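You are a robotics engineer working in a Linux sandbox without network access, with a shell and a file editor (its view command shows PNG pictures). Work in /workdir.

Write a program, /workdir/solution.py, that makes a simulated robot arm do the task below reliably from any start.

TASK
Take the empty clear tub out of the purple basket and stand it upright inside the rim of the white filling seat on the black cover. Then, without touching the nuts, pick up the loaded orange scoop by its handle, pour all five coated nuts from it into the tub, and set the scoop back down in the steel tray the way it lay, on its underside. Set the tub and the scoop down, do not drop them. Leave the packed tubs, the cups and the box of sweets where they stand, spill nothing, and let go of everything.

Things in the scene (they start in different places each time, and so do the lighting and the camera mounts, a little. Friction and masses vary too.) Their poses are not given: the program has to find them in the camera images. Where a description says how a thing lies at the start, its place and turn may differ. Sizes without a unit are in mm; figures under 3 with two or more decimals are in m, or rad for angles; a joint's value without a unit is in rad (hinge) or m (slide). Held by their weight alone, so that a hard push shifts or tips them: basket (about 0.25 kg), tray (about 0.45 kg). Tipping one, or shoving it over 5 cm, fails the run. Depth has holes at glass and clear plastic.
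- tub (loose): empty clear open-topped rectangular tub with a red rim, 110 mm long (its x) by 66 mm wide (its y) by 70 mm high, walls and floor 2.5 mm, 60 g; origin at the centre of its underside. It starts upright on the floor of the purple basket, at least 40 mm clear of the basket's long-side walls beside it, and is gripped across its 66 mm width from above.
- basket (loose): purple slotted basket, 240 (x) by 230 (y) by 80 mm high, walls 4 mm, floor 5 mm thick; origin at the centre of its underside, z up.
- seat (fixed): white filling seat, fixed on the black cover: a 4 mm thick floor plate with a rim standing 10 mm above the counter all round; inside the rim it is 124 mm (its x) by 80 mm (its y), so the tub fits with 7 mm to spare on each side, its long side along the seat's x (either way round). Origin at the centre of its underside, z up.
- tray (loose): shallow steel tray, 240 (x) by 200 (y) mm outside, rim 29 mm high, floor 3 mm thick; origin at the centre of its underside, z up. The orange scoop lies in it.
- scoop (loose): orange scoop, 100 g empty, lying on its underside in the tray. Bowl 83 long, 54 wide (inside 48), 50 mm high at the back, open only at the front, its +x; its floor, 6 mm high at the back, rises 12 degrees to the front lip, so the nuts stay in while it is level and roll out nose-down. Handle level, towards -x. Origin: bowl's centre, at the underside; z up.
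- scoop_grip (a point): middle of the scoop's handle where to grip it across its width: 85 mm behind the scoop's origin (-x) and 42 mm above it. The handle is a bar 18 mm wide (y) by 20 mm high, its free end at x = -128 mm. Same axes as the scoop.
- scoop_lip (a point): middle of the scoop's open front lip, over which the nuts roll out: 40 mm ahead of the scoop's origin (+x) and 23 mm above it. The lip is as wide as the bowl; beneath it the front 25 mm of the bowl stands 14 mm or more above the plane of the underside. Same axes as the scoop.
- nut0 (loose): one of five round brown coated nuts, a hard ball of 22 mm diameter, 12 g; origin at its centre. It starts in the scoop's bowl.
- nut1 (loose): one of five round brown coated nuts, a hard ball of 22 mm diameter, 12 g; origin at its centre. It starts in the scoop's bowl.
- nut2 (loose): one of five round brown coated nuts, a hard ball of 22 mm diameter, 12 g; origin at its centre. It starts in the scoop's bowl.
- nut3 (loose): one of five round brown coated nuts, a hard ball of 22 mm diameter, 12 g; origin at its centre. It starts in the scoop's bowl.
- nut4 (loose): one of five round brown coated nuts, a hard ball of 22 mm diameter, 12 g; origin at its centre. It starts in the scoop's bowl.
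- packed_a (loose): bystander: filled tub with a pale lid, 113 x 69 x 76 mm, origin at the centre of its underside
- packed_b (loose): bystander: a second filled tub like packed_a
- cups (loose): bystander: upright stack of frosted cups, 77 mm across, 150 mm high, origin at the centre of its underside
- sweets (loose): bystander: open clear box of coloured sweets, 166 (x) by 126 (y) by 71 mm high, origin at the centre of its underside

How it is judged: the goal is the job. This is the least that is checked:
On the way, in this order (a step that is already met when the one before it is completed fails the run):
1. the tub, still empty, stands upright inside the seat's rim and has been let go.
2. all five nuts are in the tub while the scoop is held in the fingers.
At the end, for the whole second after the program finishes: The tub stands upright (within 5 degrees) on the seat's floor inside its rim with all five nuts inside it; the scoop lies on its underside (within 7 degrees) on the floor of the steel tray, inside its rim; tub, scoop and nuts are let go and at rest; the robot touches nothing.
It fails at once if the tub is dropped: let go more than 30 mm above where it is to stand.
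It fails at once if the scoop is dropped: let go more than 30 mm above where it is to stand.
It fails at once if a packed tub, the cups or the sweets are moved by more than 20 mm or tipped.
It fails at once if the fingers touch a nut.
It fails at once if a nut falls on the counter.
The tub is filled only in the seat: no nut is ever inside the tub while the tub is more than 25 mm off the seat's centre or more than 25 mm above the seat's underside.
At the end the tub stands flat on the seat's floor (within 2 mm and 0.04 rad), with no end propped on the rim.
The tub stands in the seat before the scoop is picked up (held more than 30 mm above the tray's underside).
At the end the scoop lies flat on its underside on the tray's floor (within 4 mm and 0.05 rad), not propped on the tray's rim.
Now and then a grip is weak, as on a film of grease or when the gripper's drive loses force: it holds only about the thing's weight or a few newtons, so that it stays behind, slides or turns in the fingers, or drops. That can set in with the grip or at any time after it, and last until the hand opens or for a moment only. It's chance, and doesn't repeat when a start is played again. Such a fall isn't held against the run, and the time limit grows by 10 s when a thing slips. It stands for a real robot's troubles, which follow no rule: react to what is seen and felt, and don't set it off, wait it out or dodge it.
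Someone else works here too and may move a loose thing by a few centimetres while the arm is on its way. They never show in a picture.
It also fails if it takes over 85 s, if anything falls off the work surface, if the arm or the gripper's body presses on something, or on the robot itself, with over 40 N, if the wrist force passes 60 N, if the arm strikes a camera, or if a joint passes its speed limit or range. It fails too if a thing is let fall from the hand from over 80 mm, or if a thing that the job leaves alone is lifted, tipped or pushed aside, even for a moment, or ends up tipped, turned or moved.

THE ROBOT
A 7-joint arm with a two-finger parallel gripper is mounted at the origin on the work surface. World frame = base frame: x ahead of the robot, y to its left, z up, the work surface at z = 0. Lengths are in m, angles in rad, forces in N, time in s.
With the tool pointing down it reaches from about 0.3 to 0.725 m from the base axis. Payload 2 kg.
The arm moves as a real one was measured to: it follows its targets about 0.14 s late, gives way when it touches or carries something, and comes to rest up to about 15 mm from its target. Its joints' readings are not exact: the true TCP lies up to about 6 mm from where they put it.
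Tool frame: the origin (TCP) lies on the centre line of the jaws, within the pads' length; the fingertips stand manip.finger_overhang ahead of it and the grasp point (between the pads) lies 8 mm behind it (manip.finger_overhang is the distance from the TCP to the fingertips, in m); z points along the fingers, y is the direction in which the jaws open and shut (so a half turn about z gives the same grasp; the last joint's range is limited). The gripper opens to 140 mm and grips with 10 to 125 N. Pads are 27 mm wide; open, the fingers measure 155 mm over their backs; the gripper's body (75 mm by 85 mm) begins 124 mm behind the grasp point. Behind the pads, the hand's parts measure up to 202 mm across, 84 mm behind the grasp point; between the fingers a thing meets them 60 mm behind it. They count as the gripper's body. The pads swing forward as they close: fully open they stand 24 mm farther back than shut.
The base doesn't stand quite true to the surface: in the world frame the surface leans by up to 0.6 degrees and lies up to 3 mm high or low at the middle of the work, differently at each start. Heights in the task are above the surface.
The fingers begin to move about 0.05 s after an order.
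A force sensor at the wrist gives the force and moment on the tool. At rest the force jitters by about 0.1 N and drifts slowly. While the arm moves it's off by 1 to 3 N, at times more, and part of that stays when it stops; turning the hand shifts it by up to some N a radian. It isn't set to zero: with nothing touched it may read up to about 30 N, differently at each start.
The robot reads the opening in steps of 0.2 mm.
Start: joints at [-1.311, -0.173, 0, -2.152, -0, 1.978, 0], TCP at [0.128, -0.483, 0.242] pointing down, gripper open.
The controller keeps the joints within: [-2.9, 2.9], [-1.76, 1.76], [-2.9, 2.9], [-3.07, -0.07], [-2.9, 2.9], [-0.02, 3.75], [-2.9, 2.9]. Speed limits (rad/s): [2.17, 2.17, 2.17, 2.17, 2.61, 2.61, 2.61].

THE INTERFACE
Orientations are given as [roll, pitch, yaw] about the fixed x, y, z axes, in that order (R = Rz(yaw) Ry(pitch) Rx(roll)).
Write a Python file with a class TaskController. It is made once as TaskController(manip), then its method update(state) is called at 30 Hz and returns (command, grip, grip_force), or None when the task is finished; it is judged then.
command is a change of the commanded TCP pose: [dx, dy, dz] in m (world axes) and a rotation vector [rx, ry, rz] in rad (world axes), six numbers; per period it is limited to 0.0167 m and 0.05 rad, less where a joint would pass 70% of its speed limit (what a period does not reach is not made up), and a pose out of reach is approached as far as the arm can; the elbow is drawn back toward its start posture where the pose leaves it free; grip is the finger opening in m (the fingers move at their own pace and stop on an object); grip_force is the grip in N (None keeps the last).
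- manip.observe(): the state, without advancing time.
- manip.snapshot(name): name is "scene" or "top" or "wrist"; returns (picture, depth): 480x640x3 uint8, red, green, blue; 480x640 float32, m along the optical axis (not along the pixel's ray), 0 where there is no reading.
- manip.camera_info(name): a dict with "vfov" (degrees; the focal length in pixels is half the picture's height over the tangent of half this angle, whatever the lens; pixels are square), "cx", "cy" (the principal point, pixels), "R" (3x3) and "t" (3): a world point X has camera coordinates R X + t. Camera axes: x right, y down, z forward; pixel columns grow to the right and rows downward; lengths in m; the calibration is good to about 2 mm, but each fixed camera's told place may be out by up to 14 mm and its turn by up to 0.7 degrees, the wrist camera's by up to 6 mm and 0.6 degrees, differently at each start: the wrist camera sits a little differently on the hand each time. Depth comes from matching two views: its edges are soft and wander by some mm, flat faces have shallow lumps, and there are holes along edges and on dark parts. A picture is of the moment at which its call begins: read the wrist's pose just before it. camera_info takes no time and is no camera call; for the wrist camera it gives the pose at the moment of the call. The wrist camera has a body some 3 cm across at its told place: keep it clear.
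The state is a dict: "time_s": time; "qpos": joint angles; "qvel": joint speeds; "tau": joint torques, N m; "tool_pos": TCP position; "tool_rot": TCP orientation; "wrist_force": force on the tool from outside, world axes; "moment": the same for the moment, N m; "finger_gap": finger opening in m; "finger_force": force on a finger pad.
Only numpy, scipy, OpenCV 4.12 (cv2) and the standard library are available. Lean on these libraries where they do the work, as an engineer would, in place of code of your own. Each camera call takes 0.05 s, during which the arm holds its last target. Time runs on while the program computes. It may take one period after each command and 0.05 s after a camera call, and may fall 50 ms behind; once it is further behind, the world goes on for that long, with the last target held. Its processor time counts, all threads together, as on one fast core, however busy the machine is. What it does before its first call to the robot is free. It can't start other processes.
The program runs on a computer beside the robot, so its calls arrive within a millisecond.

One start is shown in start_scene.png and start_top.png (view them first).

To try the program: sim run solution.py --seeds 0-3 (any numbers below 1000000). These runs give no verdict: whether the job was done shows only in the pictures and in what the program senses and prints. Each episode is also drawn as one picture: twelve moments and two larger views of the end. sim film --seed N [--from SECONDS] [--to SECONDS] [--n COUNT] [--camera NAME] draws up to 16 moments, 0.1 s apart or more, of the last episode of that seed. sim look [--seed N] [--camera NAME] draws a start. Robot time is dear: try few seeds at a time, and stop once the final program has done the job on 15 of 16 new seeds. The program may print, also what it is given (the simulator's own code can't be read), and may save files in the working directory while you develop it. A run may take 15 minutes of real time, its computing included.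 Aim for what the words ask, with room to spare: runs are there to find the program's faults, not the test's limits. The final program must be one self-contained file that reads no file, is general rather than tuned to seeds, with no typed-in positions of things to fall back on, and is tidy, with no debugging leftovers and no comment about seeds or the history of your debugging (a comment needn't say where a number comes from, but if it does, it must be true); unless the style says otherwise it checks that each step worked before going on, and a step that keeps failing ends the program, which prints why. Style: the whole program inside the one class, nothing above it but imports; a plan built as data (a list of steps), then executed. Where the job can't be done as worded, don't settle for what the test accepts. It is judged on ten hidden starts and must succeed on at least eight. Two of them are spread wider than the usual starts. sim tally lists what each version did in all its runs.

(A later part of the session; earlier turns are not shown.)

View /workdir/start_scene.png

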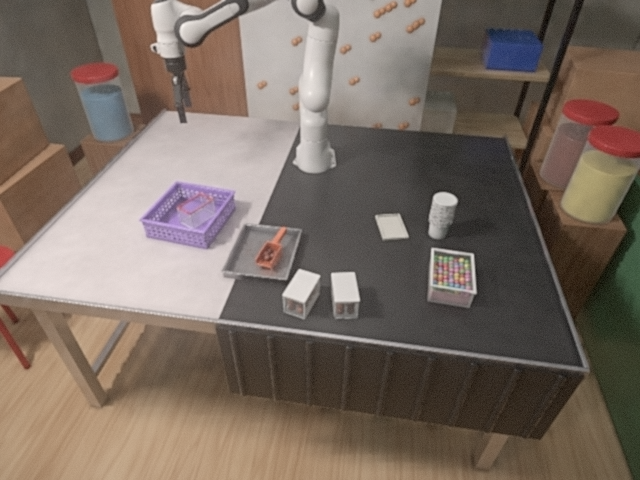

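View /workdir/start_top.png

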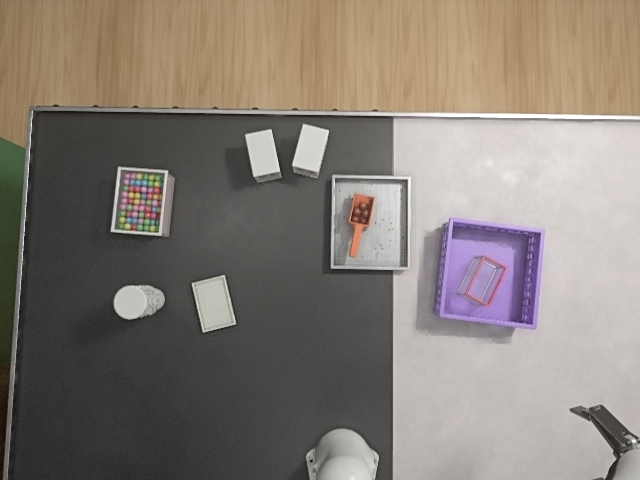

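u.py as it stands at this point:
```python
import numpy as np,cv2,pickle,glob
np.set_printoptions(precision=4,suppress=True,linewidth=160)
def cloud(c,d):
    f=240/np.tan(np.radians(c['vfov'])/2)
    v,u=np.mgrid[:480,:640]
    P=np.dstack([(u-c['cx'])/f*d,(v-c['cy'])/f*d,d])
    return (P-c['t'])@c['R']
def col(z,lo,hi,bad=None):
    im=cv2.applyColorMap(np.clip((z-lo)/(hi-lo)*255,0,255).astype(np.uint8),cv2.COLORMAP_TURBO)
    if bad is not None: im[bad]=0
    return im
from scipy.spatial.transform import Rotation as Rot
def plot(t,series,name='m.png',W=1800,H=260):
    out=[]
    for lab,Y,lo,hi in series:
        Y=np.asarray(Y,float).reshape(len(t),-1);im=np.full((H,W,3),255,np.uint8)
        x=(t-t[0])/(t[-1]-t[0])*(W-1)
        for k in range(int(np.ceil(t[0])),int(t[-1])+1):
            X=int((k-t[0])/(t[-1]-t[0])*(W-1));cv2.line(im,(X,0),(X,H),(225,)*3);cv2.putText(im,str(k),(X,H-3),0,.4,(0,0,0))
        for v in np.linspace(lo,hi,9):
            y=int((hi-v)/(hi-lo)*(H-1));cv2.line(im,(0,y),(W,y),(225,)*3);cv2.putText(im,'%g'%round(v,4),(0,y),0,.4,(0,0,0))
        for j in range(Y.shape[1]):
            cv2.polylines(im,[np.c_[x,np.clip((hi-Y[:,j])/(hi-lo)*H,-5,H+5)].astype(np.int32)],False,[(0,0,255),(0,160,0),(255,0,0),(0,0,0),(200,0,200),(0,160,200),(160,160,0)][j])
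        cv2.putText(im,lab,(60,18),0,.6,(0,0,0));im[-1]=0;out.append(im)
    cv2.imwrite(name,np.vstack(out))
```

```bash
cd /workdir; cat > solution.py <<'E'
from collections import deque, namedtuple
from types import SimpleNamespace

import cv2
import numpy as np
from scipy import ndimage
from scipy.interpolate import interp1d
from scipy.optimize import least_squares
from scipy.spatial import cKDTree
from scipy.spatial.transform import Rotation


class TaskController:
    """Seats the tub, pours the nuts into it from the scoop and puts the scoop back.

    Poses are 4x4 matrices. The "hand" frame is the tool frame turned half about its x axis, so
    that its z is up when the fingers point down; a positive pitch lowers a frame's +x end.
    Steps are generators that yield one command per period and raise Failed if their check fails.
    """

    class Failed(Exception):
        """A step did not work; the message says why."""

    Step = namedtuple("Step", "name action tries resume_at")

    PERIOD = 1 / 30
    LAG = 0.14
    FLIP = np.diag([1.0, -1.0, -1.0, 1.0])

    # Shapes as boxes: x, y and z ranges in mm, then a slope about the box's centre in degrees.
    TUB_RIM = np.array([(-55.5, 55.5, 30, 33.5, 65, 70, 0), (-55.5, 55.5, -33.5, -30, 65, 70, 0),
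                        (52, 55.5, -33.5, 33.5, 65, 70, 0), (-55.5, -52, -33.5, 33.5, 65, 70, 0)])
    TRAY_RIM = np.array([(-120, 120, 94, 100, 20, 29, 0), (-120, 120, -100, -94, 20, 29, 0),
                         (114, 120, -100, 100, 20, 29, 0), (-120, -114, -100, 100, 20, 29, 0)])
    SCOOP = np.array([(-128, -43, -9, 9, 32, 52, 0), (-43, -40, -27, 27, 0, 50, 0),
                      (-43, 15, 24, 27, 0, 44, 0), (-43, 15, -27, -24, 0, 44, 0),
                      (15, 40, 24, 27, 14, 40, 0), (15, 40, -27, -24, 14, 40, 0),
                      (-41, 41, -24, 24, 11.5, 14.5, 12)])
    TUB_SIZE = (0.110, 0.066, 0.070)
    SEAT_OUTLINE = np.array([0.132, 0.088])
    SEAT_FLOOR, SEAT_HEIGHT = 0.004, 0.010
    BASKET_FLOOR, TRAY_FLOOR = 0.005, 0.003
    TRAY_HALF_INSIDE = np.array([0.114, 0.094])
    SCOOP_GRIP = np.array([-0.085, 0.0, 0.042])
    SCOOP_LIP = np.array([0.040, 0.0, 0.023])
    SCOOP_KEEL = np.array([(-0.043, 0, 0), (0.015, 0, 0), (0.040, 0, 0.014), (0.040, 0, 0.040)])
    SCOOP_OUTLINE = np.array([(0.040, 0.027, 0), (0.040, -0.027, 0), (-0.043, 0.027, 0),
                              (-0.043, -0.027, 0), (-0.128, 0.02, 0), (-0.128, -0.02, 0)])
    HANDLE_WIDTH = 0.018
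    NUTS, NUT_RADIUS = 5, 0.011

    TUB_FORCE, SCOOP_FORCE, LIGHT_FORCE = 45.0, 110.0, 10.0
    CARRY_TILT, POUR_TILT = np.radians(-6), np.radians(35)

    # ------------------------------------------------------------------ plan

    def __init__(self, manip):
        self.manip = manip
        self.plan = [
            self.Step("survey", self.survey, 3, "survey"),
            self.Step("measure seat", self.measure_seat, 3, "measure seat"),
            self.Step("pick tub", self.pick_tub, 5, "pick tub"),
            self.Step("seat tub", self.seat_tub, 4, "pick tub"),
            self.Step("pick scoop", self.pick_scoop, 5, "pick scoop"),
            self.Step("pour", self.pour, 2, "pick scoop"),
            self.Step("return scoop", self.return_scoop, 4, "pick scoop"),
        ]
        self.failures = {step.name: 0 for step in self.plan}
        self.tub = self.seat = self.scoop = self.tray = self.scoop_in_tray = None
        self.obstacles = None
        self.camera_shift = np.zeros(3)
        self.held = None                    # "tub" or "scoop" while one is in the fingers
        self.in_hand = None                 # its pose in the hand frame
        self.poured = False
        self.opening, self.force = 0.14, self.TUB_FORCE

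        self.state = manip.observe()
        self.goal = self.coordinates(self.hand())
        self.sent = self.hand()
        self.trim = np.zeros(6)
        self.past_goals = deque([(self.state["time_s"] - 1, self.goal)], maxlen=12)
        self.forces = deque([self.state["wrist_force"][2]], maxlen=6)
        self.commands = self.execute()

    def update(self, state):
        self.state = state
        self.forces.append(state["wrist_force"][2])
        command = next(self.commands, None)
        return None if command is None else (command, self.opening, self.force)

    def execute(self):
        names = [step.name for step in self.plan]
        index = 0
        while index < len(self.plan):
            step = self.plan[index]
            try:
                yield from step.action()
                index += 1
            except self.Failed as why:
                self.failures[step.name] += 1
                if self.failures[step.name] >= step.tries:
                    print(f"Giving up: '{step.name}' failed {step.tries} times: {why}")
                    yield from self.make_safe()
                    return
                print(f"{self.state['time_s']:.1f} s: '{step.name}' failed, retrying: {why}")
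                index = names.index(step.resume_at)
        print("Done: the tub is seated and filled, and the scoop is back in the tray.")

    def make_safe(self):
        """Does not leave the scoop hanging in the fingers when the program gives up."""
        if self.held == "scoop":
            try:
                yield from self.return_scoop()
            except self.Failed as why:
                print(f"The scoop could not be put back: {why}")

    # ------------------------------------------------------------------ steps

    def survey(self):
        """Finds everything roughly from above, and centres the wrist camera on the open jaws."""
        yield from self.wait(0.1)
        self.calibrate_wrist_camera()
        view = self.look("top")
        self.tub = self.find_tub_in_basket(view)
        self.scoop = self.find_scoop(view)
        self.require(self.scoop is not None, "no scoop in sight")
        self.tray = self.find_tray(view, [self.scoop @ self.pose(-0.04, y, yaw=yaw) for y in
                                          (-0.03, 0.03) for yaw in np.radians([-30, 0, 30, 90])])
        self.require(self.tray is not None, "no tray around the scoop")
        self.seat = self.find_seat(view)
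        if self.seat is None:
            self.seat = self.find_seat(self.look("scene"))
        self.require(self.seat is not None, "no filling seat in sight")
        points = view.points[ndimage.binary_erosion(view.valid & (view.height > 0.015))]
        beyond_base = np.hypot(points[:, 0], points[:, 1]) > 0.2
        self.obstacles = points[beyond_base & (points[:, 2] < 0.18)]

    def measure_seat(self):
        """Measures the seat from close by; each retry looks from elsewhere, in case of glare."""
        aside = (0.0, -0.06, 0.06)[self.failures["measure seat"]]
        yield from self.travel(self.viewpoint(self.seat @ self.pose(y=aside), 0.15))
        seat = self.find_seat(self.look("wrist"))
        self.require(seat is not None, "the wrist camera does not see the seat")
        self.seat = seat

    def pick_tub(self):
        if self.held == "tub":
            return
        self.opening = 0.14
        yield from self.travel(self.viewpoint(self.tub, 0.18))
        self.tub, view = yield from self.search(self.find_tub, self.tub, "tub")
        self.opening = self.room_for_fingers(view, self.tub_grasp(self.tub))
        self.tub = yield from self.approach(self.find_tub, self.tub, self.tub_grasp, 0.055)
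        yield from self.grip("tub", self.tub, self.TUB_FORCE)
        yield from self.trial_lift(0.02)

    def seat_tub(self):
        target = self.seat @ self.pose(z=self.SEAT_FLOOR)
        self.check_hold()
        yield from self.move(*map(self.hand_for, self.tub_route(target)), speed=0.3)
        self.check_hold()
        yield from self.move(self.hand_for(self.raised(target, 0.016)), speed=0.12)
        yield from self.settle(0.001)
        self.require(not self.check_hold(), "the tub is sliding in the fingers")
        yield from self.lower_to_contact(0.016)
        self.check_hold()
        self.require(self.tub[2, 3] - target[2, 3] < 0.012, "the tub stopped above the seat")
        yield from self.release(self.TUB_SIZE[1] + 0.016)
        yield from self.travel(self.viewpoint(self.seat, 0.15))
        self.tub, view = yield from self.search(self.find_tub, self.tub, "tub")
        self.require(self.is_seated(self.tub, view), "the tub does not stand flat in the seat")

    def pick_scoop(self):
        if self.held == "scoop":
            return
        self.opening = 0.11
        yield from self.travel(self.viewpoint(self.scoop @ self.pose(-0.03), 0.18))
        self.scoop, view = yield from self.search(self.find_scoop, self.scoop, "scoop")
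        self.update_tray(view)
        if self.scoop_in_tray is None:
            self.scoop_in_tray = np.linalg.inv(self.tray) @ self.scoop
        grasp = self.pose(*self.SCOOP_GRIP, pitch=self.best_lean()) @ self.pose(z=-0.008)
        self.opening = 0.05
        self.scoop = yield from self.approach(self.find_scoop, self.scoop,
                                              lambda scoop: self.at_rest(scoop) @ grasp, 0.045)
        yield from self.grip("scoop", self.scoop, self.SCOOP_FORCE)
        yield from self.trial_lift(0.012)

    def pour(self):
        if self.poured:
            return
        tilts = np.radians([5, 10, 14, 18, 22, 28]).tolist() + [self.POUR_TILT]
        yield from self.carry_scoop(self.pour_pose(self.CARRY_TILT))
        if self.check_hold():
            yield from self.move(self.hand_for(self.pour_pose(0)), speed=0.15)
        yield from self.move(*(self.hand_for(self.pour_pose(t)) for t in tilts[:1]), spin=0.5)
        yield from self.settle(0.002)
        yield from self.move(*(self.hand_for(self.pour_pose(t)) for t in tilts[1:]), spin=0.25)
        yield from self.wait(0.6)
        self.check_hold()
        yield from self.move(self.raised(self.pose(*self.goal), 0.03), speed=0.15)
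        if self.check_hold():
            yield from self.move(self.raised(self.pose(*self.goal), 0.05), speed=0.15)
        yield from self.travel(self.viewpoint(self.tub, max(0.21, self.goal[2])), radius=0.15)
        view = self.look("wrist")
        tub = self.find_tub(view, self.tub)
        self.require(tub is not None, "the tub is not where it was put")
        self.tub = tub
        count = self.count_nuts(view)
        self.require(count >= self.NUTS, f"only {count} nuts are seen in the tub")
        self.poured = True

    def return_scoop(self):
        self.check_hold()
        above = self.viewpoint(self.scoop_place() @ self.pose(-0.08), 0.20)
        yield from self.travel(above, radius=0.15, speed=0.3)
        self.update_tray(self.look("wrist"))
        self.check_hold()
        yield from self.lay_scoop_down(self.scoop_place())
        yield from self.release(self.HANDLE_WIDTH + 0.025)
        yield from self.travel(self.viewpoint(self.scoop @ self.pose(-0.03), 0.18))
        self.opening = 0.11
        yield from self.wait(0.4)
        self.scoop, view = yield from self.search(self.find_scoop, self.scoop, "scoop")
        self.update_tray(view)
        self.require(self.lies_in_tray(self.scoop, view), "the scoop does not lie flat in the tray")

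    # ------------------------------------------------------------------ handling

    def require(self, condition, why):
        if not condition:
            raise self.Failed(why)

    def search(self, find, near, name):
        """Looks for a thing with the wrist camera, backing off for a wider view if need be."""
        for rise in (0.0, 0.06, 0.08):
            if rise and self.goal[2] < 0.33:
                yield from self.move(self.pose(*self.goal) @ self.pose(0.02, 0, rise))
                yield from self.settle()
            view = self.look("wrist")
            found = find(view, near)
            if found is not None:
                return found, view
        raise self.Failed(f"the wrist camera does not find the {name}")

    def approach(self, find, thing, grasp_of, standoff):
        """Brings the open fingers around a thing, following it if it moves; returns its pose."""
        for _ in range(4):
            self.require(self.tilt(grasp_of(thing)) < 0.9, "it lies too tilted to be gripped")
            yield from self.move(grasp_of(thing) @ self.pose(z=standoff), speed=0.2)
            yield from self.settle(0.002)
            before, thing = thing, find(self.look("wrist"), thing)
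            self.require(thing is not None, "lost sight of it on the way down")
            if self.differ(grasp_of(before), grasp_of(thing), 0.006, 0.08):
                continue
            blocked = yield from self.move(grasp_of(thing), speed=0.09, stop_force=7.0)
            if not blocked:
                yield from self.settle(0.0015)
                last = find(self.look("wrist"), thing)
                if last is None or not self.differ(grasp_of(last), grasp_of(thing), 0.01, 0.15):
                    return thing
            yield from self.move(grasp_of(thing) @ self.pose(z=standoff), speed=0.2)
        raise self.Failed("could not get the fingers around it")

    def grip(self, name, thing, force):
        """Closes on a thing. The jaws centre and square it, leaving its x, z and pitch as seen."""
        self.force = self.LIGHT_FORCE
        while self.opening > self.width(name) - 0.006:
            self.opening -= 0.003
            yield from self.wait(self.PERIOD)
        self.opening, self.force = 0.0, force
        yield from self.wait(0.3)
        if abs(self.state["finger_gap"] - self.width(name)) > 0.005:
            yield from self.release(self.width(name) + 0.03)
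            raise self.Failed(f"the fingers did not close on the {name}'s width")
        x, _, z, _, pitch, _ = self.coordinates(np.linalg.inv(self.hand()) @ self.at_rest(thing))
        self.held, self.in_hand = name, self.pose(x, 0, z, pitch=pitch)

    def width(self, name):
        return self.TUB_SIZE[1] if name == "tub" else self.HANDLE_WIDTH

    def trial_lift(self, height):
        """Lifts a little and checks that the thing came along; lets go of it again if not."""
        start, name = self.pose(*self.goal), self.held
        yield from self.move(self.raised(start, height), speed=0.06)
        yield from self.settle(0.003)
        if self.check_hold():
            yield from self.move(start, speed=0.06, stop_force=5.0)
            yield from self.wait(0.2)
            yield from self.release(self.width(name) + 0.025)
            raise self.Failed(f"the {name} slipped as it was lifted")

    def check_hold(self):
        """Updates the held thing's pose from the wrist camera; returns whether it has slipped."""
        view = self.look("wrist", level=False)
        seen = self.find_in_hand(view)
        slipped = False
        if seen is not None:
            anchor = self.pose(*self.SCOOP_GRIP) if self.held == "scoop" else self.pose(z=0.07)
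            slipped = self.differ(seen @ anchor, self.in_hand @ anchor, 0.005, 0.07)
            if slipped or self.held == "tub":
                self.in_hand = seen
        setattr(self, self.held, view.hand @ self.in_hand)
        if slipped:
            print(f"{self.state['time_s']:.1f} s: the {self.held} has moved in the fingers")
        return slipped

    def watch_grip(self):
        if self.held and self.state["finger_gap"] < self.width(self.held) - 0.008:
            name, self.held = self.held, None
            setattr(self, name, self.hand() @ self.in_hand)
            self.opening = self.width(name) + 0.02
            raise self.Failed(f"the {name} slipped out of the fingers")

    def lower_to_contact(self, expected):
        below = self.raised(self.pose(*self.goal), -expected - 0.012)
        yield from self.move(below, speed=0.025, stop_force=3.0)
        yield from self.wait(0.1, trim=False)

    def release(self, opening):
        """Opens gently, then draws the fingers straight up clear of the thing."""
        self.held = None
        self.goal[2] = max(self.goal[2], self.hand()[2, 3] - 0.002)
        self.force = self.LIGHT_FORCE
        yield from self.wait(0.15, trim=False)
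        for self.opening in np.linspace(self.state["finger_gap"], opening, 8):
            yield from self.wait(self.PERIOD, trim=False)
        yield from self.wait(0.2)
        yield from self.move(self.pose(*self.goal) @ self.pose(z=0.06), speed=0.12)

    def carry_scoop(self, target):
        """Lifts the scoop over whatever is on the way and carries it, nose up, to the target."""
        start = self.pose(*self.goal) @ self.in_hand
        line = np.linspace(start[:2, 3], target[:2, 3], 10)
        height = max(self.highest(line, 0.06) + 0.015, target[2, 3], start[2, 3])
        lifted = self.pose(*start[:2, 3], height, pitch=self.CARRY_TILT, yaw=self.yaw(start))
        route = (lifted, self.raised(target, height - target[2, 3]), target)
        yield from self.move(*map(self.hand_for, route), speed=0.22, spin=0.6, blend=0.55)

    def lay_scoop_down(self, place):
        """Sets the scoop down; if it hangs nose-down, its nose lands first and it swings level."""
        for _ in range(3):
            droop = max(0.0, self.pitch(self.in_hand) - self.most_lean(place))
            pivot = self.apply(np.linalg.inv(self.in_hand), np.array([0, 0, 0.008]))
            turn = dict(pitch=droop - self.pitch(self.in_hand), yaw=self.yaw(place))
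            swing = [self.pose(*self.apply(place @ self.tipped(t, self.SCOOP_LIP[0]), pivot), **turn)
                     for t in np.linspace(droop, 0, 8)]
            hover = self.raised(swing[0], 0.012)
            yield from self.move(self.raised(hover, 0.035), hover, speed=0.18)
            yield from self.settle(0.002)
            if not self.check_hold():
                break
        if droop > 0.03:
            self.force = self.LIGHT_FORCE
            yield from self.move(*swing, speed=0.06, stop_force=15.0)
        yield from self.lower_to_contact(0.0 if droop > 0.03 else 0.012)
        self.check_hold()
        self.require(self.scoop[2, 3] - place[2, 3] < 0.02, "the scoop stopped above the tray")

    # ------------------------------------------------------------------ where to go

    def viewpoint(self, thing, height):
        """Hand pose from which the wrist camera sees a thing clear of the fingers."""
        return self.pose(*thing[:2, 3], height, yaw=self.yaw(thing)) @ self.pose(0.025, -0.01)

    def hand_for(self, thing):
        return thing @ np.linalg.inv(self.in_hand)

    def tub_grasp(self, tub):
        return self.at_rest(tub) @ self.pose(z=self.TUB_SIZE[2] - 0.032)

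    def room_for_fingers(self, view, grasp):
        """The opening that keeps the fingers' backs off a wall beside the tub."""
        x, y, z = self.apply(np.linalg.inv(grasp), view.points[view.valid]).T
        beside = np.abs(y[(np.abs(x) < 0.02) & (np.abs(y) > 0.042) & (z > 0.02) & (z < 0.06)])
        wall = np.percentile(beside, 5) if len(beside) > 50 else np.inf
        return float(np.clip(2 * (wall - 0.012), 0.078, 0.096))

    def tub_route(self, target):
        """Tub poses to just above the seat: low, and round the near side of the loaded tray."""
        start = self.pose(*self.goal) @ self.in_hand
        if np.linalg.norm(start[:2, 3] - target[:2, 3]) < 0.03:
            return [self.raised(target, 0.03)]
        xy = self.arc(start[:2, 3], target[:2, 3], 16)
        for point in xy[2:-2]:
            while np.linalg.norm(point) > 0.33 and self.tray_margin(np.r_[point, 0]) > -0.07:
                point *= 0.98
        heights = np.array([self.highest(xy[max(i - 1, 0):i + 2], 0.085) for i in range(len(xy))])
        heights = np.maximum(heights + 0.03, 0.055)
        yaws = np.linspace(self.yaw(start), self.yaw(target), len(xy))
        route = [self.pose(*p, z, yaw=yaw) for p, z, yaw in zip(xy, heights, yaws)]
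        return route + [self.raised(target, 0.04)]

    def tipped(self, tilt, lip_x):
        """Scoop pose, nose-down by tilt, with its lip at x = lip_x and its lowest point at z = 0."""
        turn = self.pose(pitch=tilt)
        return self.pose(lip_x - self.apply(turn, self.SCOOP_LIP)[0], 0,
                         -self.apply(turn, self.SCOOP_KEEL)[:, 2].min(), pitch=tilt)

    def pour_pose(self, tilt):
        """Scoop pose along the tub, just clear of its rim, with the lip over its nearer half."""
        over_rim = self.facing_out(self.at_rest(self.tub)) @ self.pose(z=self.TUB_SIZE[2] + 0.012)
        return over_rim @ self.tipped(tilt, -0.016)

    def scoop_place(self):
        """Where the scoop lay in the tray, drawn in towards the middle if that is by the rim."""
        place = self.tray @ self.pose(*self.scoop_in_tray[:2, 3], self.TRAY_FLOOR,
                                      yaw=self.yaw(self.scoop_in_tray))
        for _ in range(30):
            outline = self.apply(place, self.SCOOP_OUTLINE)
            if self.tray_margin(outline) > 0.015:
                break
            place[:2, 3] += 0.1 * (self.tray[:2, 3] - outline[:, :2].mean(axis=0))
        return place

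    def tray_margin(self, points):
        """How far the outermost of the points lies inside the tray's rim."""
        local = self.apply(np.linalg.inv(self.tray), points)[..., :2]
        return (self.TRAY_HALF_INSIDE - np.abs(local)).min()

    def reach_margin(self, hand):
        """How far the arm's wrist stays from being folded in or stretched out at a hand pose."""
        up = hand[:3, 2]
        wrist = hand[:3, 3] + 0.34 * up
        outward = np.cross(np.cross(up, [wrist[0], wrist[1], 0]), up)
        span = np.linalg.norm(wrist - 0.088 * outward / np.linalg.norm(outward) - [0, 0, 0.333])
        return min(span - 0.21, 0.71 - span)

    def best_lean(self):
        """The hand's pitch on the handle that best keeps both pick-up and pour within reach."""
        if self.tilt(self.scoop) > 0.2:
            return -self.pitch(self.scoop)
        poses = (self.scoop, self.pour_pose(self.CARRY_TILT), self.pour_pose(self.POUR_TILT))
        return max(np.radians([0, -5, -10, -15, -20]), key=lambda lean: min(
            self.reach_margin(p @ self.pose(*self.SCOOP_GRIP, pitch=lean)) for p in poses))

    def most_lean(self, scoop):
        """How far the hand can lean back over the handle of a scoop at this pose."""
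        leans = np.radians(np.arange(0, 31, 2.5))
        return max((lean for lean in leans if self.reach_margin(
            scoop @ self.pose(*self.SCOOP_GRIP, pitch=-lean)) > 0.02), default=0.0)

    def highest(self, path, radius):
        """Height of the tallest thing that the survey saw within radius of a path's points."""
        distance, _ = cKDTree(path).query(self.obstacles[:, :2], distance_upper_bound=radius)
        heights = np.sort(self.obstacles[distance < radius, 2])
        return heights[-5] if len(heights) >= 5 else 0.0

    @staticmethod
    def arc(start, end, count):
        """Points from start to end that sweep about the robot's base."""
        radius = np.linspace(np.hypot(*start), np.hypot(*end), count)
        bearing = np.linspace(np.arctan2(start[1], start[0]), np.arctan2(end[1], end[0]), count)
        return np.c_[radius * np.cos(bearing), radius * np.sin(bearing)]

    # ------------------------------------------------------------------ motion

    def hand(self):
        return self.pose(*self.state["tool_pos"], *self.state["tool_rot"]) @ self.FLIP

    def servo(self, trim=True):
        """One command towards self.goal; an integral trim takes out the arm's sag and friction."""
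        self.watch_grip()
        now = self.state["time_s"]
        self.past_goals.append((now, self.goal.copy()))
        if trim:
            times, goals = zip(*self.past_goals)
            due = np.array([np.interp(now - self.LAG, times, g) for g in np.transpose(goals)])
            limit = np.repeat([0.005, 0.02], 3)
            error = np.clip(due - self.coordinates(self.hand()), -limit, limit)
            self.trim = np.clip(self.trim + 0.11 * error, -8 * limit, 8 * limit)
        target = self.pose(*(self.goal + self.trim))
        shift = target[:3, 3] - self.sent[:3, 3]
        turn = Rotation.from_matrix(target[:3, :3] @ self.sent[:3, :3].T).as_rotvec()
        share = 1 / max(1, np.linalg.norm(shift) / 0.016, np.linalg.norm(turn) / 0.048)
        self.sent[:3, 3] += share * shift
        self.sent[:3, :3] = Rotation.from_rotvec(share * turn).as_matrix() @ self.sent[:3, :3]
        return share * np.r_[shift, turn]

    def wait(self, seconds, trim=True):
        for _ in range(round(seconds / self.PERIOD)):
            yield self.servo(trim)

    def settle(self, tolerance=0.003):
        """Waits, for 1.5 s at most, until the hand stays at its goal."""
        steady = 0
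        for _ in range(45):
            yield self.servo()
            there = not self.differ(self.hand(), self.pose(*self.goal), tolerance, 8 * tolerance)
            steady = steady + 1 if there else 0
            if steady >= 4:
                return

    def move(self, *poses, speed=0.38, spin=1.0, blend=0.4, stop_force=None):
        """Moves through hand poses with rounded corners; returns whether a contact stopped it."""
        knots = np.array([self.goal] + [self.coordinates(p) for p in poses])
        legs = np.diff(knots, axis=0)
        sweep = np.diff(np.arctan2(knots[:, 1], knots[:, 0]))
        turns = np.c_[np.linalg.norm(legs[:, 3:], axis=1), np.abs(legs[:, 5] - sweep)].max(axis=1)
        durations = np.maximum(np.linalg.norm(legs[:, :3], axis=1) / speed, turns / spin)
        times = np.r_[0, np.cumsum(durations + 1e-4)]
        ticks = np.arange(-blend / 2, times[-1] + blend / 2 + self.PERIOD, self.PERIOD)
        path = interp1d(times, knots, axis=0)(np.clip(ticks, 0, times[-1]))
        window = np.sqrt(np.hanning(2 * int(blend / 2 / self.PERIOD) + 1))
        path = ndimage.convolve1d(path, window / window.sum(), axis=0, mode="nearest")
        unloaded = np.mean(self.forces)
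        for self.goal in path[1:]:
            yield self.servo()
            if stop_force and min(list(self.forces)[-3:]) - unloaded > stop_force:
                return True
        return False

    def travel(self, target, radius=0.11, speed=0.38):
        """Rises, sweeps about the base above everything on the way, and stops over the target."""
        end = self.coordinates(target)
        route = np.linspace(self.goal, end, 8)
        route[:, :2] = self.arc(self.goal[:2], end[:2], len(route))
        hanging = 0.0
        if self.held == "scoop":
            hanging = -self.apply(self.in_hand, self.SCOOP_KEEL)[:, 2].min()
        lowest = max(end[2], self.highest(route[:, :2], radius) + hanging + 0.035)
        route[:, 2] = np.maximum(route[:, 2], lowest)
        yield from self.move(*(self.pose(*knot) for knot in route), speed=speed)
        yield from self.settle()

    # ------------------------------------------------------------------ vision

    def look(self, camera, level=True):
        """Takes a picture: colours, rays and world points, and heights above the work surface."""
        self.state = self.manip.observe()
        hand, info = self.hand(), self.manip.camera_info(camera)
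        picture, depth = self.manip.snapshot(camera)
        focal = depth.shape[0] / 2 / np.tan(np.radians(info["vfov"]) / 2)
        lens = np.array([[focal, 0, info["cx"]], [0, focal, info["cy"]], [0, 0, 1]])
        to_world = np.transpose(info["R"])
        rows, columns = np.indices(depth.shape, dtype=np.float32)
        rays = cv2.transform(cv2.merge([columns, rows]), to_world @ np.linalg.inv(lens))
        origin = -to_world @ info["t"]
        if camera == "wrist":
            origin = origin + hand[:3, :3] @ self.camera_shift
        hue, saturation, value = cv2.split(cv2.cvtColor(picture, cv2.COLOR_RGB2HSV))
        view = SimpleNamespace(hand=hand, origin=origin, rays=rays, valid=depth > 0,
                               points=rays * depth[..., None] + origin.astype(np.float32),
                               hue=(hue.astype(np.int16) + 90) % 180 - 90,
                               saturation=saturation, value=value)
        if camera == "wrist":
            view.local = cv2.transform(view.points, np.linalg.inv(hand)[:3])
            x, y, z = cv2.split(view.local)
            outside_jaws = np.abs(y) > self.state["finger_gap"] / 2 + (0.001 if self.held else -0.008)
            view.fingers = view.valid & (np.abs(x) < 0.025) & (z > -0.015) & (outside_jaws | (z > 0.06))
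            view.valid &= ~view.fingers
        if level:
            self.level(view, trust_surface=camera != "wrist")
        return view

    def level(self, view, trust_surface):
        """Fits the work surface. A fixed camera's pose is corrected so that it lies at z = 0."""
        bare = view.valid & (view.saturation < 60) & (np.abs(view.points[..., 2]) < 0.045)
        points = view.points[::6, ::6][bare[::6, ::6]].astype(float)
        if not trust_surface:
            local = np.abs(self.apply(np.linalg.inv(self.tray), points)[:, :2])
            points[(local < self.TRAY_HALF_INSIDE).all(axis=1), 2] -= self.TRAY_FLOOR
        self.require(len(points) > 30, "the work surface is not in sight")
        terms = np.c_[points[:, :2], np.ones(len(points))]
        plane = least_squares(lambda p: terms @ p - points[:, 2], [0, 0, np.median(points[:, 2])],
                              jac=lambda p: terms.copy(), loss="cauchy",
                              f_scale=0.004 if trust_surface else 0.001).x
        if trust_surface:
            turn = self.pose(roll=-plane[1], pitch=plane[0])
            origin = view.origin - [0, 0, plane @ [*view.origin[:2], 1]]
            correction = self.pose(*origin) @ turn @ self.pose(*-view.origin)
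            view.points = cv2.transform(view.points, correction[:3])
            view.rays, view.origin, plane = cv2.transform(view.rays, turn[:3, :3]), origin, np.zeros(3)
        view.surface = self.pose(z=plane[2], roll=plane[1], pitch=-plane[0])
        view.height = cv2.transform(view.points, np.linalg.inv(view.surface)[2:3])

    def calibrate_wrist_camera(self):
        """The pads' inner faces lie evenly about the hand's centre: that fixes the sideways error."""
        view = self.look("wrist", level=False)
        x, y, z = view.local[view.fingers].T
        pads = y[(np.abs(x) < 0.007) & (z > 0.03) & (z < 0.065)]
        if min((pads > 0).sum(), (pads < 0).sum()) > 30:
            self.camera_shift[1] -= (np.median(pads[pads > 0]) + np.median(pads[pads < 0])) / 2

    def at_height(self, view, pixels, height):
        """Where the rays of some pixels meet the plane at a height above the work surface."""
        rays, normal = view.rays[pixels], view.surface[:3, 2]
        drop = height + (view.surface[:3, 3] - view.origin) @ normal
        return view.origin + rays * (drop / (rays @ normal))[:, None]

    def rectangle(self, points, z):
        """Pose (x along the long side) and size of the smallest level rectangle round points."""
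        centre, size, angle = cv2.minAreaRect(np.float32(points[:, :2] * 1000))
        yaw = np.radians(angle + (90 if size[0] < size[1] else 0))
        pose = self.pose(centre[0] / 1000, centre[1] / 1000, z, yaw=yaw)
        return self.facing_out(pose), np.sort(size)[::-1] / 1000

    @staticmethod
    def blobs(mask, gap, count):
        """The largest few groups of a mask's pixels, joined across gaps of some pixels."""
        joined = cv2.dilate(np.uint8(mask), np.ones((gap, gap), np.uint8))
        _, labels = cv2.connectedComponents(joined)
        sizes = np.bincount(labels[mask])
        return [mask & (labels == i) for i in np.argsort(-sizes)[:count] if sizes[i] > 60]

    @staticmethod
    def coloured(view, lowest_hue, highest_hue):
        """Pixels with depth in a range of hues, without dim reflections and the dark nuts."""
        mask = view.valid & (view.hue >= lowest_hue) & (view.hue <= highest_hue)
        mask &= (view.saturation > 75) & (view.value > 50) & (view.points[..., 2] > -0.01)
        return mask & (view.value > 0.55 * np.percentile(view.value[mask], 90)) if mask.any() else mask

    def red(self, view):
        return self.coloured(view, -12, 3)

    def orange(self, view):
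        return self.coloured(view, 5, 14)

    @staticmethod
    def distance_to(shape, points):
        """Signed distance from points to a shape made of boxes."""
        low, high, slope = shape[:, 0:6:2] / 1000, shape[:, 1:6:2] / 1000, np.radians(shape[:, 6:])
        x, y, z = points.T[:, None, :] - (low + high).T[:, :, None] / 2
        turned = np.array([x * np.cos(slope) + z * np.sin(slope), y, z * np.cos(slope) - x * np.sin(slope)])
        excess = np.abs(turned) - (high - low).T[:, :, None] / 2
        outside = np.sqrt((np.maximum(excess, 0) ** 2).sum(axis=0))
        return (outside + np.minimum(excess.max(axis=0), 0)).min(axis=0)

    def fit(self, shape, points, starts, free=(0, 1, 2, 3, 4, 5), tolerance=0.003):
        """Fits a shape to points, varying the free coordinates of each starting pose.

        Returns the best pose, the share of the points that lie on the shape, and those points in
        the shape's own frame.
        """
        points = points[np.linspace(0, len(points) - 1, min(len(points), 400)).astype(int)]
        axes = np.eye(6)[list(free)] * np.repeat([1, 15], 3)

        def residuals(step, local):
            return np.r_[self.distance_to(shape, self.apply(self.pose(*(step @ axes)), local)), 0.1 * step]

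        results = []
        for start in starts:
            local, step = self.apply(np.linalg.inv(start), points), np.zeros(len(free))
            for scale in (3 * tolerance, tolerance / 2):
                result = least_squares(residuals, step, args=(local,), loss="cauchy", f_scale=scale,
                                       x_scale=0.01, ftol=1e-3, max_nfev=20)
                step = result.x
            results.append((result.cost, start @ np.linalg.inv(self.pose(*(step @ axes)))))
        pose = min(results, key=lambda entry: entry[0])[1]
        local = self.apply(np.linalg.inv(pose), points)
        on_shape = np.abs(self.distance_to(shape, local)) < tolerance
        return pose, on_shape.mean(), local[on_shape]

    def find_tub_in_basket(self, view):
        purple = (view.hue > -62) & (view.hue < -35) & (view.saturation > 50)
        baskets = self.blobs(purple & view.valid & (view.height > -0.02), 5, 1)
        self.require(baskets, "no purple basket in sight")
        hull = cv2.convexHull(cv2.findNonZero(np.uint8(baskets[0])))
        inside = cv2.erode(cv2.fillConvexPoly(np.zeros(purple.shape, np.uint8), hull, 1), np.ones((11, 11)))
        reddish = (inside > 0) & (view.hue > -28) & (view.hue < 5) & (view.saturation > 50)
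        self.require(reddish.sum() > 20, "no red rim in the basket")
        points = self.at_height(view, reddish, self.BASKET_FLOOR + self.TUB_SIZE[2])
        starts = [self.pose(*np.median(points[:, :2], axis=0), self.BASKET_FLOOR, yaw=yaw)
                  for yaw in np.radians([0, 45, 90, 135])]
        return self.facing_out(self.fit(self.TUB_RIM, points, starts, free=(0, 1, 5))[0])

    def find_tub(self, view, near):
        """The tub's pose from its red rim, turned the same way round as near; None if unseen."""
        for blob in self.blobs(self.red(view), 61, 3):
            points = view.points[blob].astype(float)
            axes = np.linalg.eigh(np.cov(points.T))[1]
            along, up = axes[:, 2], axes[:, 0] * np.copysign(1, axes[2, 0])
            rim = self.pose(*points.mean(axis=0))
            rim[:3, :3] = np.c_[along, np.cross(up, along), up]
            starts = [near, rim @ self.pose(z=-self.TUB_SIZE[2])]
            tub, share, seen = self.fit(self.TUB_RIM, points, starts)
            if share > 0.6 and (np.ptp(seen[:, :2], axis=0) > (0.08, 0.055)).all():
                return tub if tub[:3, 0] @ near[:3, 0] > 0 else tub @ self.pose(yaw=np.pi)
        return None

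    def find_scoop(self, view, near=None):
        """The scoop's pose from its orange parts; None if unseen."""
        for blob in self.blobs(self.orange(view) & (view.height > 0.01), 3 if near is None else 25, 3):
            points = view.points[blob].astype(float)
            middle, size = self.rectangle(points, np.percentile(points[:, 2], 80) - 0.05)
            if size[0] < 0.09:
                continue
            starts = [middle @ self.pose(yaw=yaw) @ self.pose(0.044) for yaw in (0, np.pi)]
            if near is None:
                scoop, share, seen = self.fit(self.SCOOP, points, starts, (0, 1, 2, 5), 0.006)
            else:
                scoop, share, seen = self.fit(self.SCOOP, points, starts + [near])
            if share > 0.6 and np.ptp(seen[:, 0]) > 0.09:
                return scoop
        return None

    def find_in_hand(self, view):
        """The held thing's pose in the hand, where it can only slide or turn between the pads."""
        x, y, z = cv2.split(view.local)
        if self.held == "tub":
            shape, mask = self.TUB_RIM, self.red(view) & (np.abs(y) < 0.04) & (np.hypot(x, z) < 0.1)
        else:
            shape, mask = self.SCOOP, self.orange(view) & (np.abs(y) < 0.03) & (np.hypot(x, z) < 0.14)
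        mask = cv2.erode(np.uint8(mask), np.ones((3, 3), np.uint8)) > 0
        if mask.sum() < 150:
            return None
        points = view.local[mask].astype(float)
        pose, share, _ = self.fit(shape, points, [self.in_hand], free=(0, 2, 4))
        if share < 0.75:
            starts = [self.pose(z=0.008, pitch=turn) @ self.pose(z=-0.008) @ self.in_hand
                      for turn in np.radians([-60, -30, 0, 25, 50, 75])]
            pose, share, _ = self.fit(shape, points, starts, free=(0, 2, 4))
        return pose if share > 0.5 else None

    def find_seat(self, view):
        """The low bright patch that best matches the seat's outline, over a sweep of thresholds."""
        low = ndimage.binary_closing(view.valid & (np.abs(view.height) < 0.025))
        best, least = None, 0.02
        for threshold in range(70, 250, 12):
            bright = np.uint8(low & (view.value > threshold))
            for contour in cv2.findContours(bright, cv2.RETR_EXTERNAL, cv2.CHAIN_APPROX_NONE)[0]:
                if len(contour) < 60 or cv2.contourArea(contour) < 300:
                    continue
                outline = self.at_height(view, (contour[:, 0, 1], contour[:, 0, 0]), self.SEAT_HEIGHT)
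                seat, size = self.rectangle(outline, outline[:, 2].mean() - self.SEAT_HEIGHT)
                filled = cv2.contourArea(np.float32(outline[:, :2])) / size.prod()
                mismatch = np.abs(size - self.SEAT_OUTLINE).sum() + 0.08 * (1 - filled)
                if mismatch < least:
                    best, least = seat, mismatch
        return best

    def find_tray(self, view, starts):
        """The tray's pose from the grey ridge of its rim; None if unseen."""
        height = np.where(view.valid, view.height, 0)
        ridge = (height > 0.016) & (cv2.dilate(height, np.ones((9, 9))) < 0.038) & (view.saturation < 60)
        points = view.points[ridge].astype(float)
        points = points[np.linalg.norm(points[:, :2] - starts[0][:2, 3], axis=1) < 0.23]
        if len(points) < 100:
            return None
        z = self.apply(view.surface, np.r_[starts[0][:2, 3], 0])[2]
        starts = [self.pose(*start[:2, 3], z, yaw=self.yaw(start)) for start in starts]
        tray, share, seen = self.fit(self.TRAY_RIM, points, starts, (0, 1, 5), 0.006)
        return tray if share > 0.6 and np.ptp(seen[:, :2], axis=0).min() > 0.08 else None

    def update_tray(self, view):
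        tray = self.find_tray(view, [self.tray])
        if tray is not None:
            self.tray = tray

    def count_nuts(self, view):
        """Counts the nut-sized discs that it takes to cover the brown on the tub's floor."""
        brown = (view.hue >= 2) & (view.hue <= 14) & (view.saturation > 45) & ~view.fingers
        brown &= ~view.valid | (view.height < 0.055)
        points = self.at_height(view, brown, self.SEAT_FLOOR + 0.0025 + self.NUT_RADIUS)
        x, y, _ = 1000 * self.apply(np.linalg.inv(self.at_rest(self.tub)), points).T
        floor = np.float32(np.histogram2d(x, y, (np.arange(-60, 61), np.arange(-38, 39)))[0] > 0)
        radius = round(1000 * self.NUT_RADIUS)
        disc = np.float32(cv2.getStructuringElement(cv2.MORPH_ELLIPSE, (2 * radius + 1,) * 2))
        count = 0
        while True:
            cover = cv2.filter2D(floor, -1, disc / disc.sum(), borderType=cv2.BORDER_CONSTANT)
            _, most, _, centre = cv2.minMaxLoc(cover)
            if most < 0.35:
                return count
            cv2.circle(floor, centre, radius, 0, -1)
            count += 1

    def is_seated(self, tub, view):
        offset = np.abs((np.linalg.inv(self.seat) @ self.at_rest(tub))[:2, 3])
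        on_surface = np.linalg.inv(view.surface) @ tub
        return (offset.max() < 0.011 and self.tilt(on_surface) < 0.04
                and abs(on_surface[2, 3] - self.SEAT_FLOOR) < 0.004)

    def lies_in_tray(self, scoop, view):
        on_surface = np.linalg.inv(view.surface) @ scoop
        return (self.tray_margin(self.apply(scoop, self.SCOOP_OUTLINE[:4])) > -0.004
                and self.tilt(on_surface) < 0.08 and abs(on_surface[2, 3] - self.TRAY_FLOOR) < 0.005)

    # ------------------------------------------------------------------ geometry

    @staticmethod
    def pose(x=0.0, y=0.0, z=0.0, roll=0.0, pitch=0.0, yaw=0.0):
        matrix = np.eye(4)
        matrix[:3, :3] = Rotation.from_euler("xyz", [roll, pitch, yaw]).as_matrix()
        matrix[:3, 3] = x, y, z
        return matrix

    @staticmethod
    def coordinates(pose):
        return np.r_[pose[:3, 3], Rotation.from_matrix(pose[:3, :3]).as_euler("xyz")]

    @staticmethod
    def apply(pose, points):
        return points @ pose[:3, :3].T + pose[:3, 3]

    @staticmethod
    def yaw(pose):
        """Heading, taken from the y axis so that it holds at any pitch."""
        return np.arctan2(-pose[0, 1], pose[1, 1])

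    @staticmethod
    def pitch(pose):
        return np.arctan2(-pose[2, 0], pose[2, 2])

    @staticmethod
    def tilt(pose):
        return np.arccos(np.clip(pose[2, 2], -1, 1))

    @staticmethod
    def differ(a, b, distance, angle):
        return bool(np.linalg.norm(a[:3, 3] - b[:3, 3]) > distance
                    or Rotation.from_matrix(a[:3, :3].T @ b[:3, :3]).magnitude() > angle)

    def raised(self, pose, height):
        return self.pose(z=height) @ pose

    def at_rest(self, thing):
        """Takes a slight measured tilt for noise, and levels the thing about its well-seen top."""
        if self.tilt(thing) > 0.08:
            return thing
        top = self.apply(thing, np.array([0, 0, 0.06]))
        return self.pose(*top, yaw=self.yaw(thing)) @ self.pose(z=-0.06)

    def facing_out(self, pose):
        """Of a symmetric thing's two poses, the one whose x points away from the robot."""
        return pose if pose[:2, 0] @ pose[:2, 3] >= 0 else pose @ self.pose(yaw=np.pi)
E
cat > tail.py <<'E'


import pickle, time
Base = TaskController
np.set_printoptions(precision=3, suppress=True, linewidth=170)
class Spy:
    def __init__(s, m): s.m = m; s.pics = []; s.finger_overhang = m.finger_overhang
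    def observe(s): return s.m.observe()
    def camera_info(s, n): return s.m.camera_info(n)
    def snapshot(s, n):
        st, c = s.m.observe(), s.m.camera_info(n); r = s.m.snapshot(n)
        k = {a: getattr(s.c, a) for a in 'tub seat scoop tray held in_hand camera_shift'.split()}
        s.pics.append((n, st, c, r[0], r[1], k)); return r
class TaskController(Base):
    def __init__(s, m):
        s.log = []; s.txt = []
        super().__init__(Spy(m)); s.manip.c = s
    def say(s, *a): s.txt.append('%.2f ' % s.state['time_s'] + ' '.join(map(str, a)))
    def c(s, T): return None if T is None else (s.coordinates(T) * [1e3, 1e3, 1e3, 57.3, 57.3, 57.3]).round(1)
    def fault(s, r): return r
    def update(s, st):
        try: r = super().update(st)
        except Exception:
            import traceback; print(traceback.format_exc()); r = None
        s.log.append((st, s.goal.copy(), s.trim.copy(), s.opening, s.force, s.held))
        if r is None or st['time_s'] > 84:
            s.manip.snapshot('top'); s.manip.snapshot('scene')
            name = 'd/r%05d' % (abs(s.manip.m.camera_info('top')['t'][0]) * 1e7 % 1e5); print(name)
            weak = [l[0]['time_s'] for l in s.log if l[5] and l[0]['finger_force'] < .5 * l[4]]
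            if weak: print('weak force %.1f-%.1f n=%d' % (weak[0], weak[-1], len(weak)))
            pickle.dump((s.log, s.manip.pics), open(name + '.pkl', 'wb')); open(name + '.txt', 'w').write('\n'.join(s.txt) + '\n')
            return None
        return s.fault(r)
    def fit(s, shape, pts, starts, *a, **k):
        t = time.process_time(); r = super().fit(shape, pts, starts, *a, **k)
        s.say('  fit', 'scoop' if shape is s.SCOOP else 'tub' if shape is s.TUB_RIM else 'tray', len(pts), s.c(r[0]), '%.2f' % r[1], '%dms' % (1e3 * (time.process_time() - t))); return r
    def find_seat(s, v):
        r = super().find_seat(v); s.say('seat', s.c(r), 'shift', s.camera_shift * 1e3); return r
    def find_in_hand(s, v):
        r = super().find_in_hand(v); s.say('in hand', s.held, s.c(s.in_hand), '->', s.c(r)); return r
    def is_seated(s, t, v):
        print('seated', s.c(np.linalg.inv(s.seat) @ s.at_rest(t))[[0, 1, 5]], s.c(np.linalg.inv(v.surface) @ t)[2:5]); return super().is_seated(t, v)
    def lies_in_tray(s, t, v):
        print('in tray', s.c(np.linalg.inv(s.tray @ s.scoop_in_tray) @ t)[[0, 1, 5]], s.c(np.linalg.inv(v.surface) @ t)[2:5]); return super().lies_in_tray(t, v)
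    def count_nuts(s, v):
        r = super().count_nuts(v); print('nuts', r, 'tub', s.c(np.linalg.inv(s.seat) @ s.at_rest(s.tub))[[0, 1, 5]]); return r
E
cat > run.sh <<'E'
#!/bin/bash
cat solution.py tail.py $2 > dev.py; sim run dev.py --seeds $1 | grep -v 'printed:' | sed 's/peaks (.*limit)//'
E
cat > show.py <<'E'
import sys
from u import *
log,pics=pickle.load(open(f'd/{sys.argv[1]}.pkl','rb'))
a,b=(float(sys.argv[2]),float(sys.argv[3])) if len(sys.argv)>2 else (0,999)
log=[l for l in log if a<=l[0]['time_s']<=b];pics=[p for p in pics if a<=p[1]['time_s']<=b]
G=lambda k:np.array([l[0][k] for l in log])
t=G('time_s');g=np.array([l[1] for l in log]);tr=np.array([l[2] for l in log])
e=(Rot.from_euler('xyz',G('tool_rot'))*Rot.from_euler('x',np.pi)).as_euler('xyz')
gd=np.array([np.interp(t-.14,t,x) for x in g.T]).T
plot(t,[('pos',np.c_[G('tool_pos'),e[:,1]],-.6,.7),('err mm',1000*(G('tool_pos')-gd[:,:3]),-12,12),('rot err',e-gd[:,3:],-.04,.04),('trim',tr[:,:3]*1000,-20,20),('F',G('wrist_force')-G('wrist_force')[0],-12,12),('gap,ff',np.c_[G('finger_gap')*1000,G('finger_force')],0,160),('q',G('qpos'),-3.2,3.2)],H=200)
ims=[cv2.putText(cv2.resize(p[3][...,::-1],(384,288),interpolation=cv2.INTER_AREA),'%.1f'%p[1]['time_s'],(5,20),0,.7,(0,255,0),2) for p in pics]
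ims+=[ims[0]*0]*(-len(ims)%5)
cv2.imwrite('m0.png',np.vstack([np.hstack(ims[i:i+5]) for i in range(0,len(ims),5)]))
E
cat > off.py <<'E'
from u import *
exec(open('solution.py').read()+open('tail.py').read())
class M:
    finger_overhang=.011
    def __init__(s,o):s.o=o
    def observe(s):return s.o['st']
    def camera_info(s,n):return s.o[n][0]
    def snapshot(s,n):return s.o[n][1:]
def at(p):
    c=TaskController(M({'st':p[1],p[0]:p[2:5]}))
    for k,v in p[5].items():setattr(c,k,v)
    return c
if __name__=='__main__':
  for f in sorted(glob.glob('d/p0*')):
    c=TaskController(M(pickle.load(open(f,'rb'))));t=time.time();list(c.survey());print(time.time()-t);c.find_seat(c.look('scene'));print('\n'.join(c.txt))
E
chmod +x run.sh; python3 off.py
```

```text
0.31545448303222656
0.00   fit tub 478 [ 584.3 -328.2    5.     0.     0.    86.2] 0.85 54ms
0.00   fit scoop 657 [513.5  31.6   1.7   0.    0.   -4.3] 0.73 44ms
0.00   fit tray 872 [481.7  35.8   0.    0.    0.   -0.6] 0.90 93ms
0.00 seat [556.2 302.2   0.    0.    0.   13.2] shift [0.    2.729 0.   ]
0.00 seat [561.6 291.3   0.    0.    0.   13.4] shift [0.    2.729 0.   ]
0.18825173377990723
0.00   fit tub 555 [ 544.9 -398.3    5.     0.     0.   -18. ] 0.81 30ms
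0.00   fit scoop 663 [507.1  69.9   3.2   0.    0.   -8.8] 0.73 23ms
0.00   fit tray 877 [461.4  70.    0.    0.    0.   -4. ] 0.88 58ms
0.00 seat [437.7 328.6   0.    0.    0.  -12. ] shift [ 0.    -2.878  0.   ]
0.00 seat [427.7 327.4   0.    0.    0.  -12.3] shift [ 0.    -2.878  0.   ]
```

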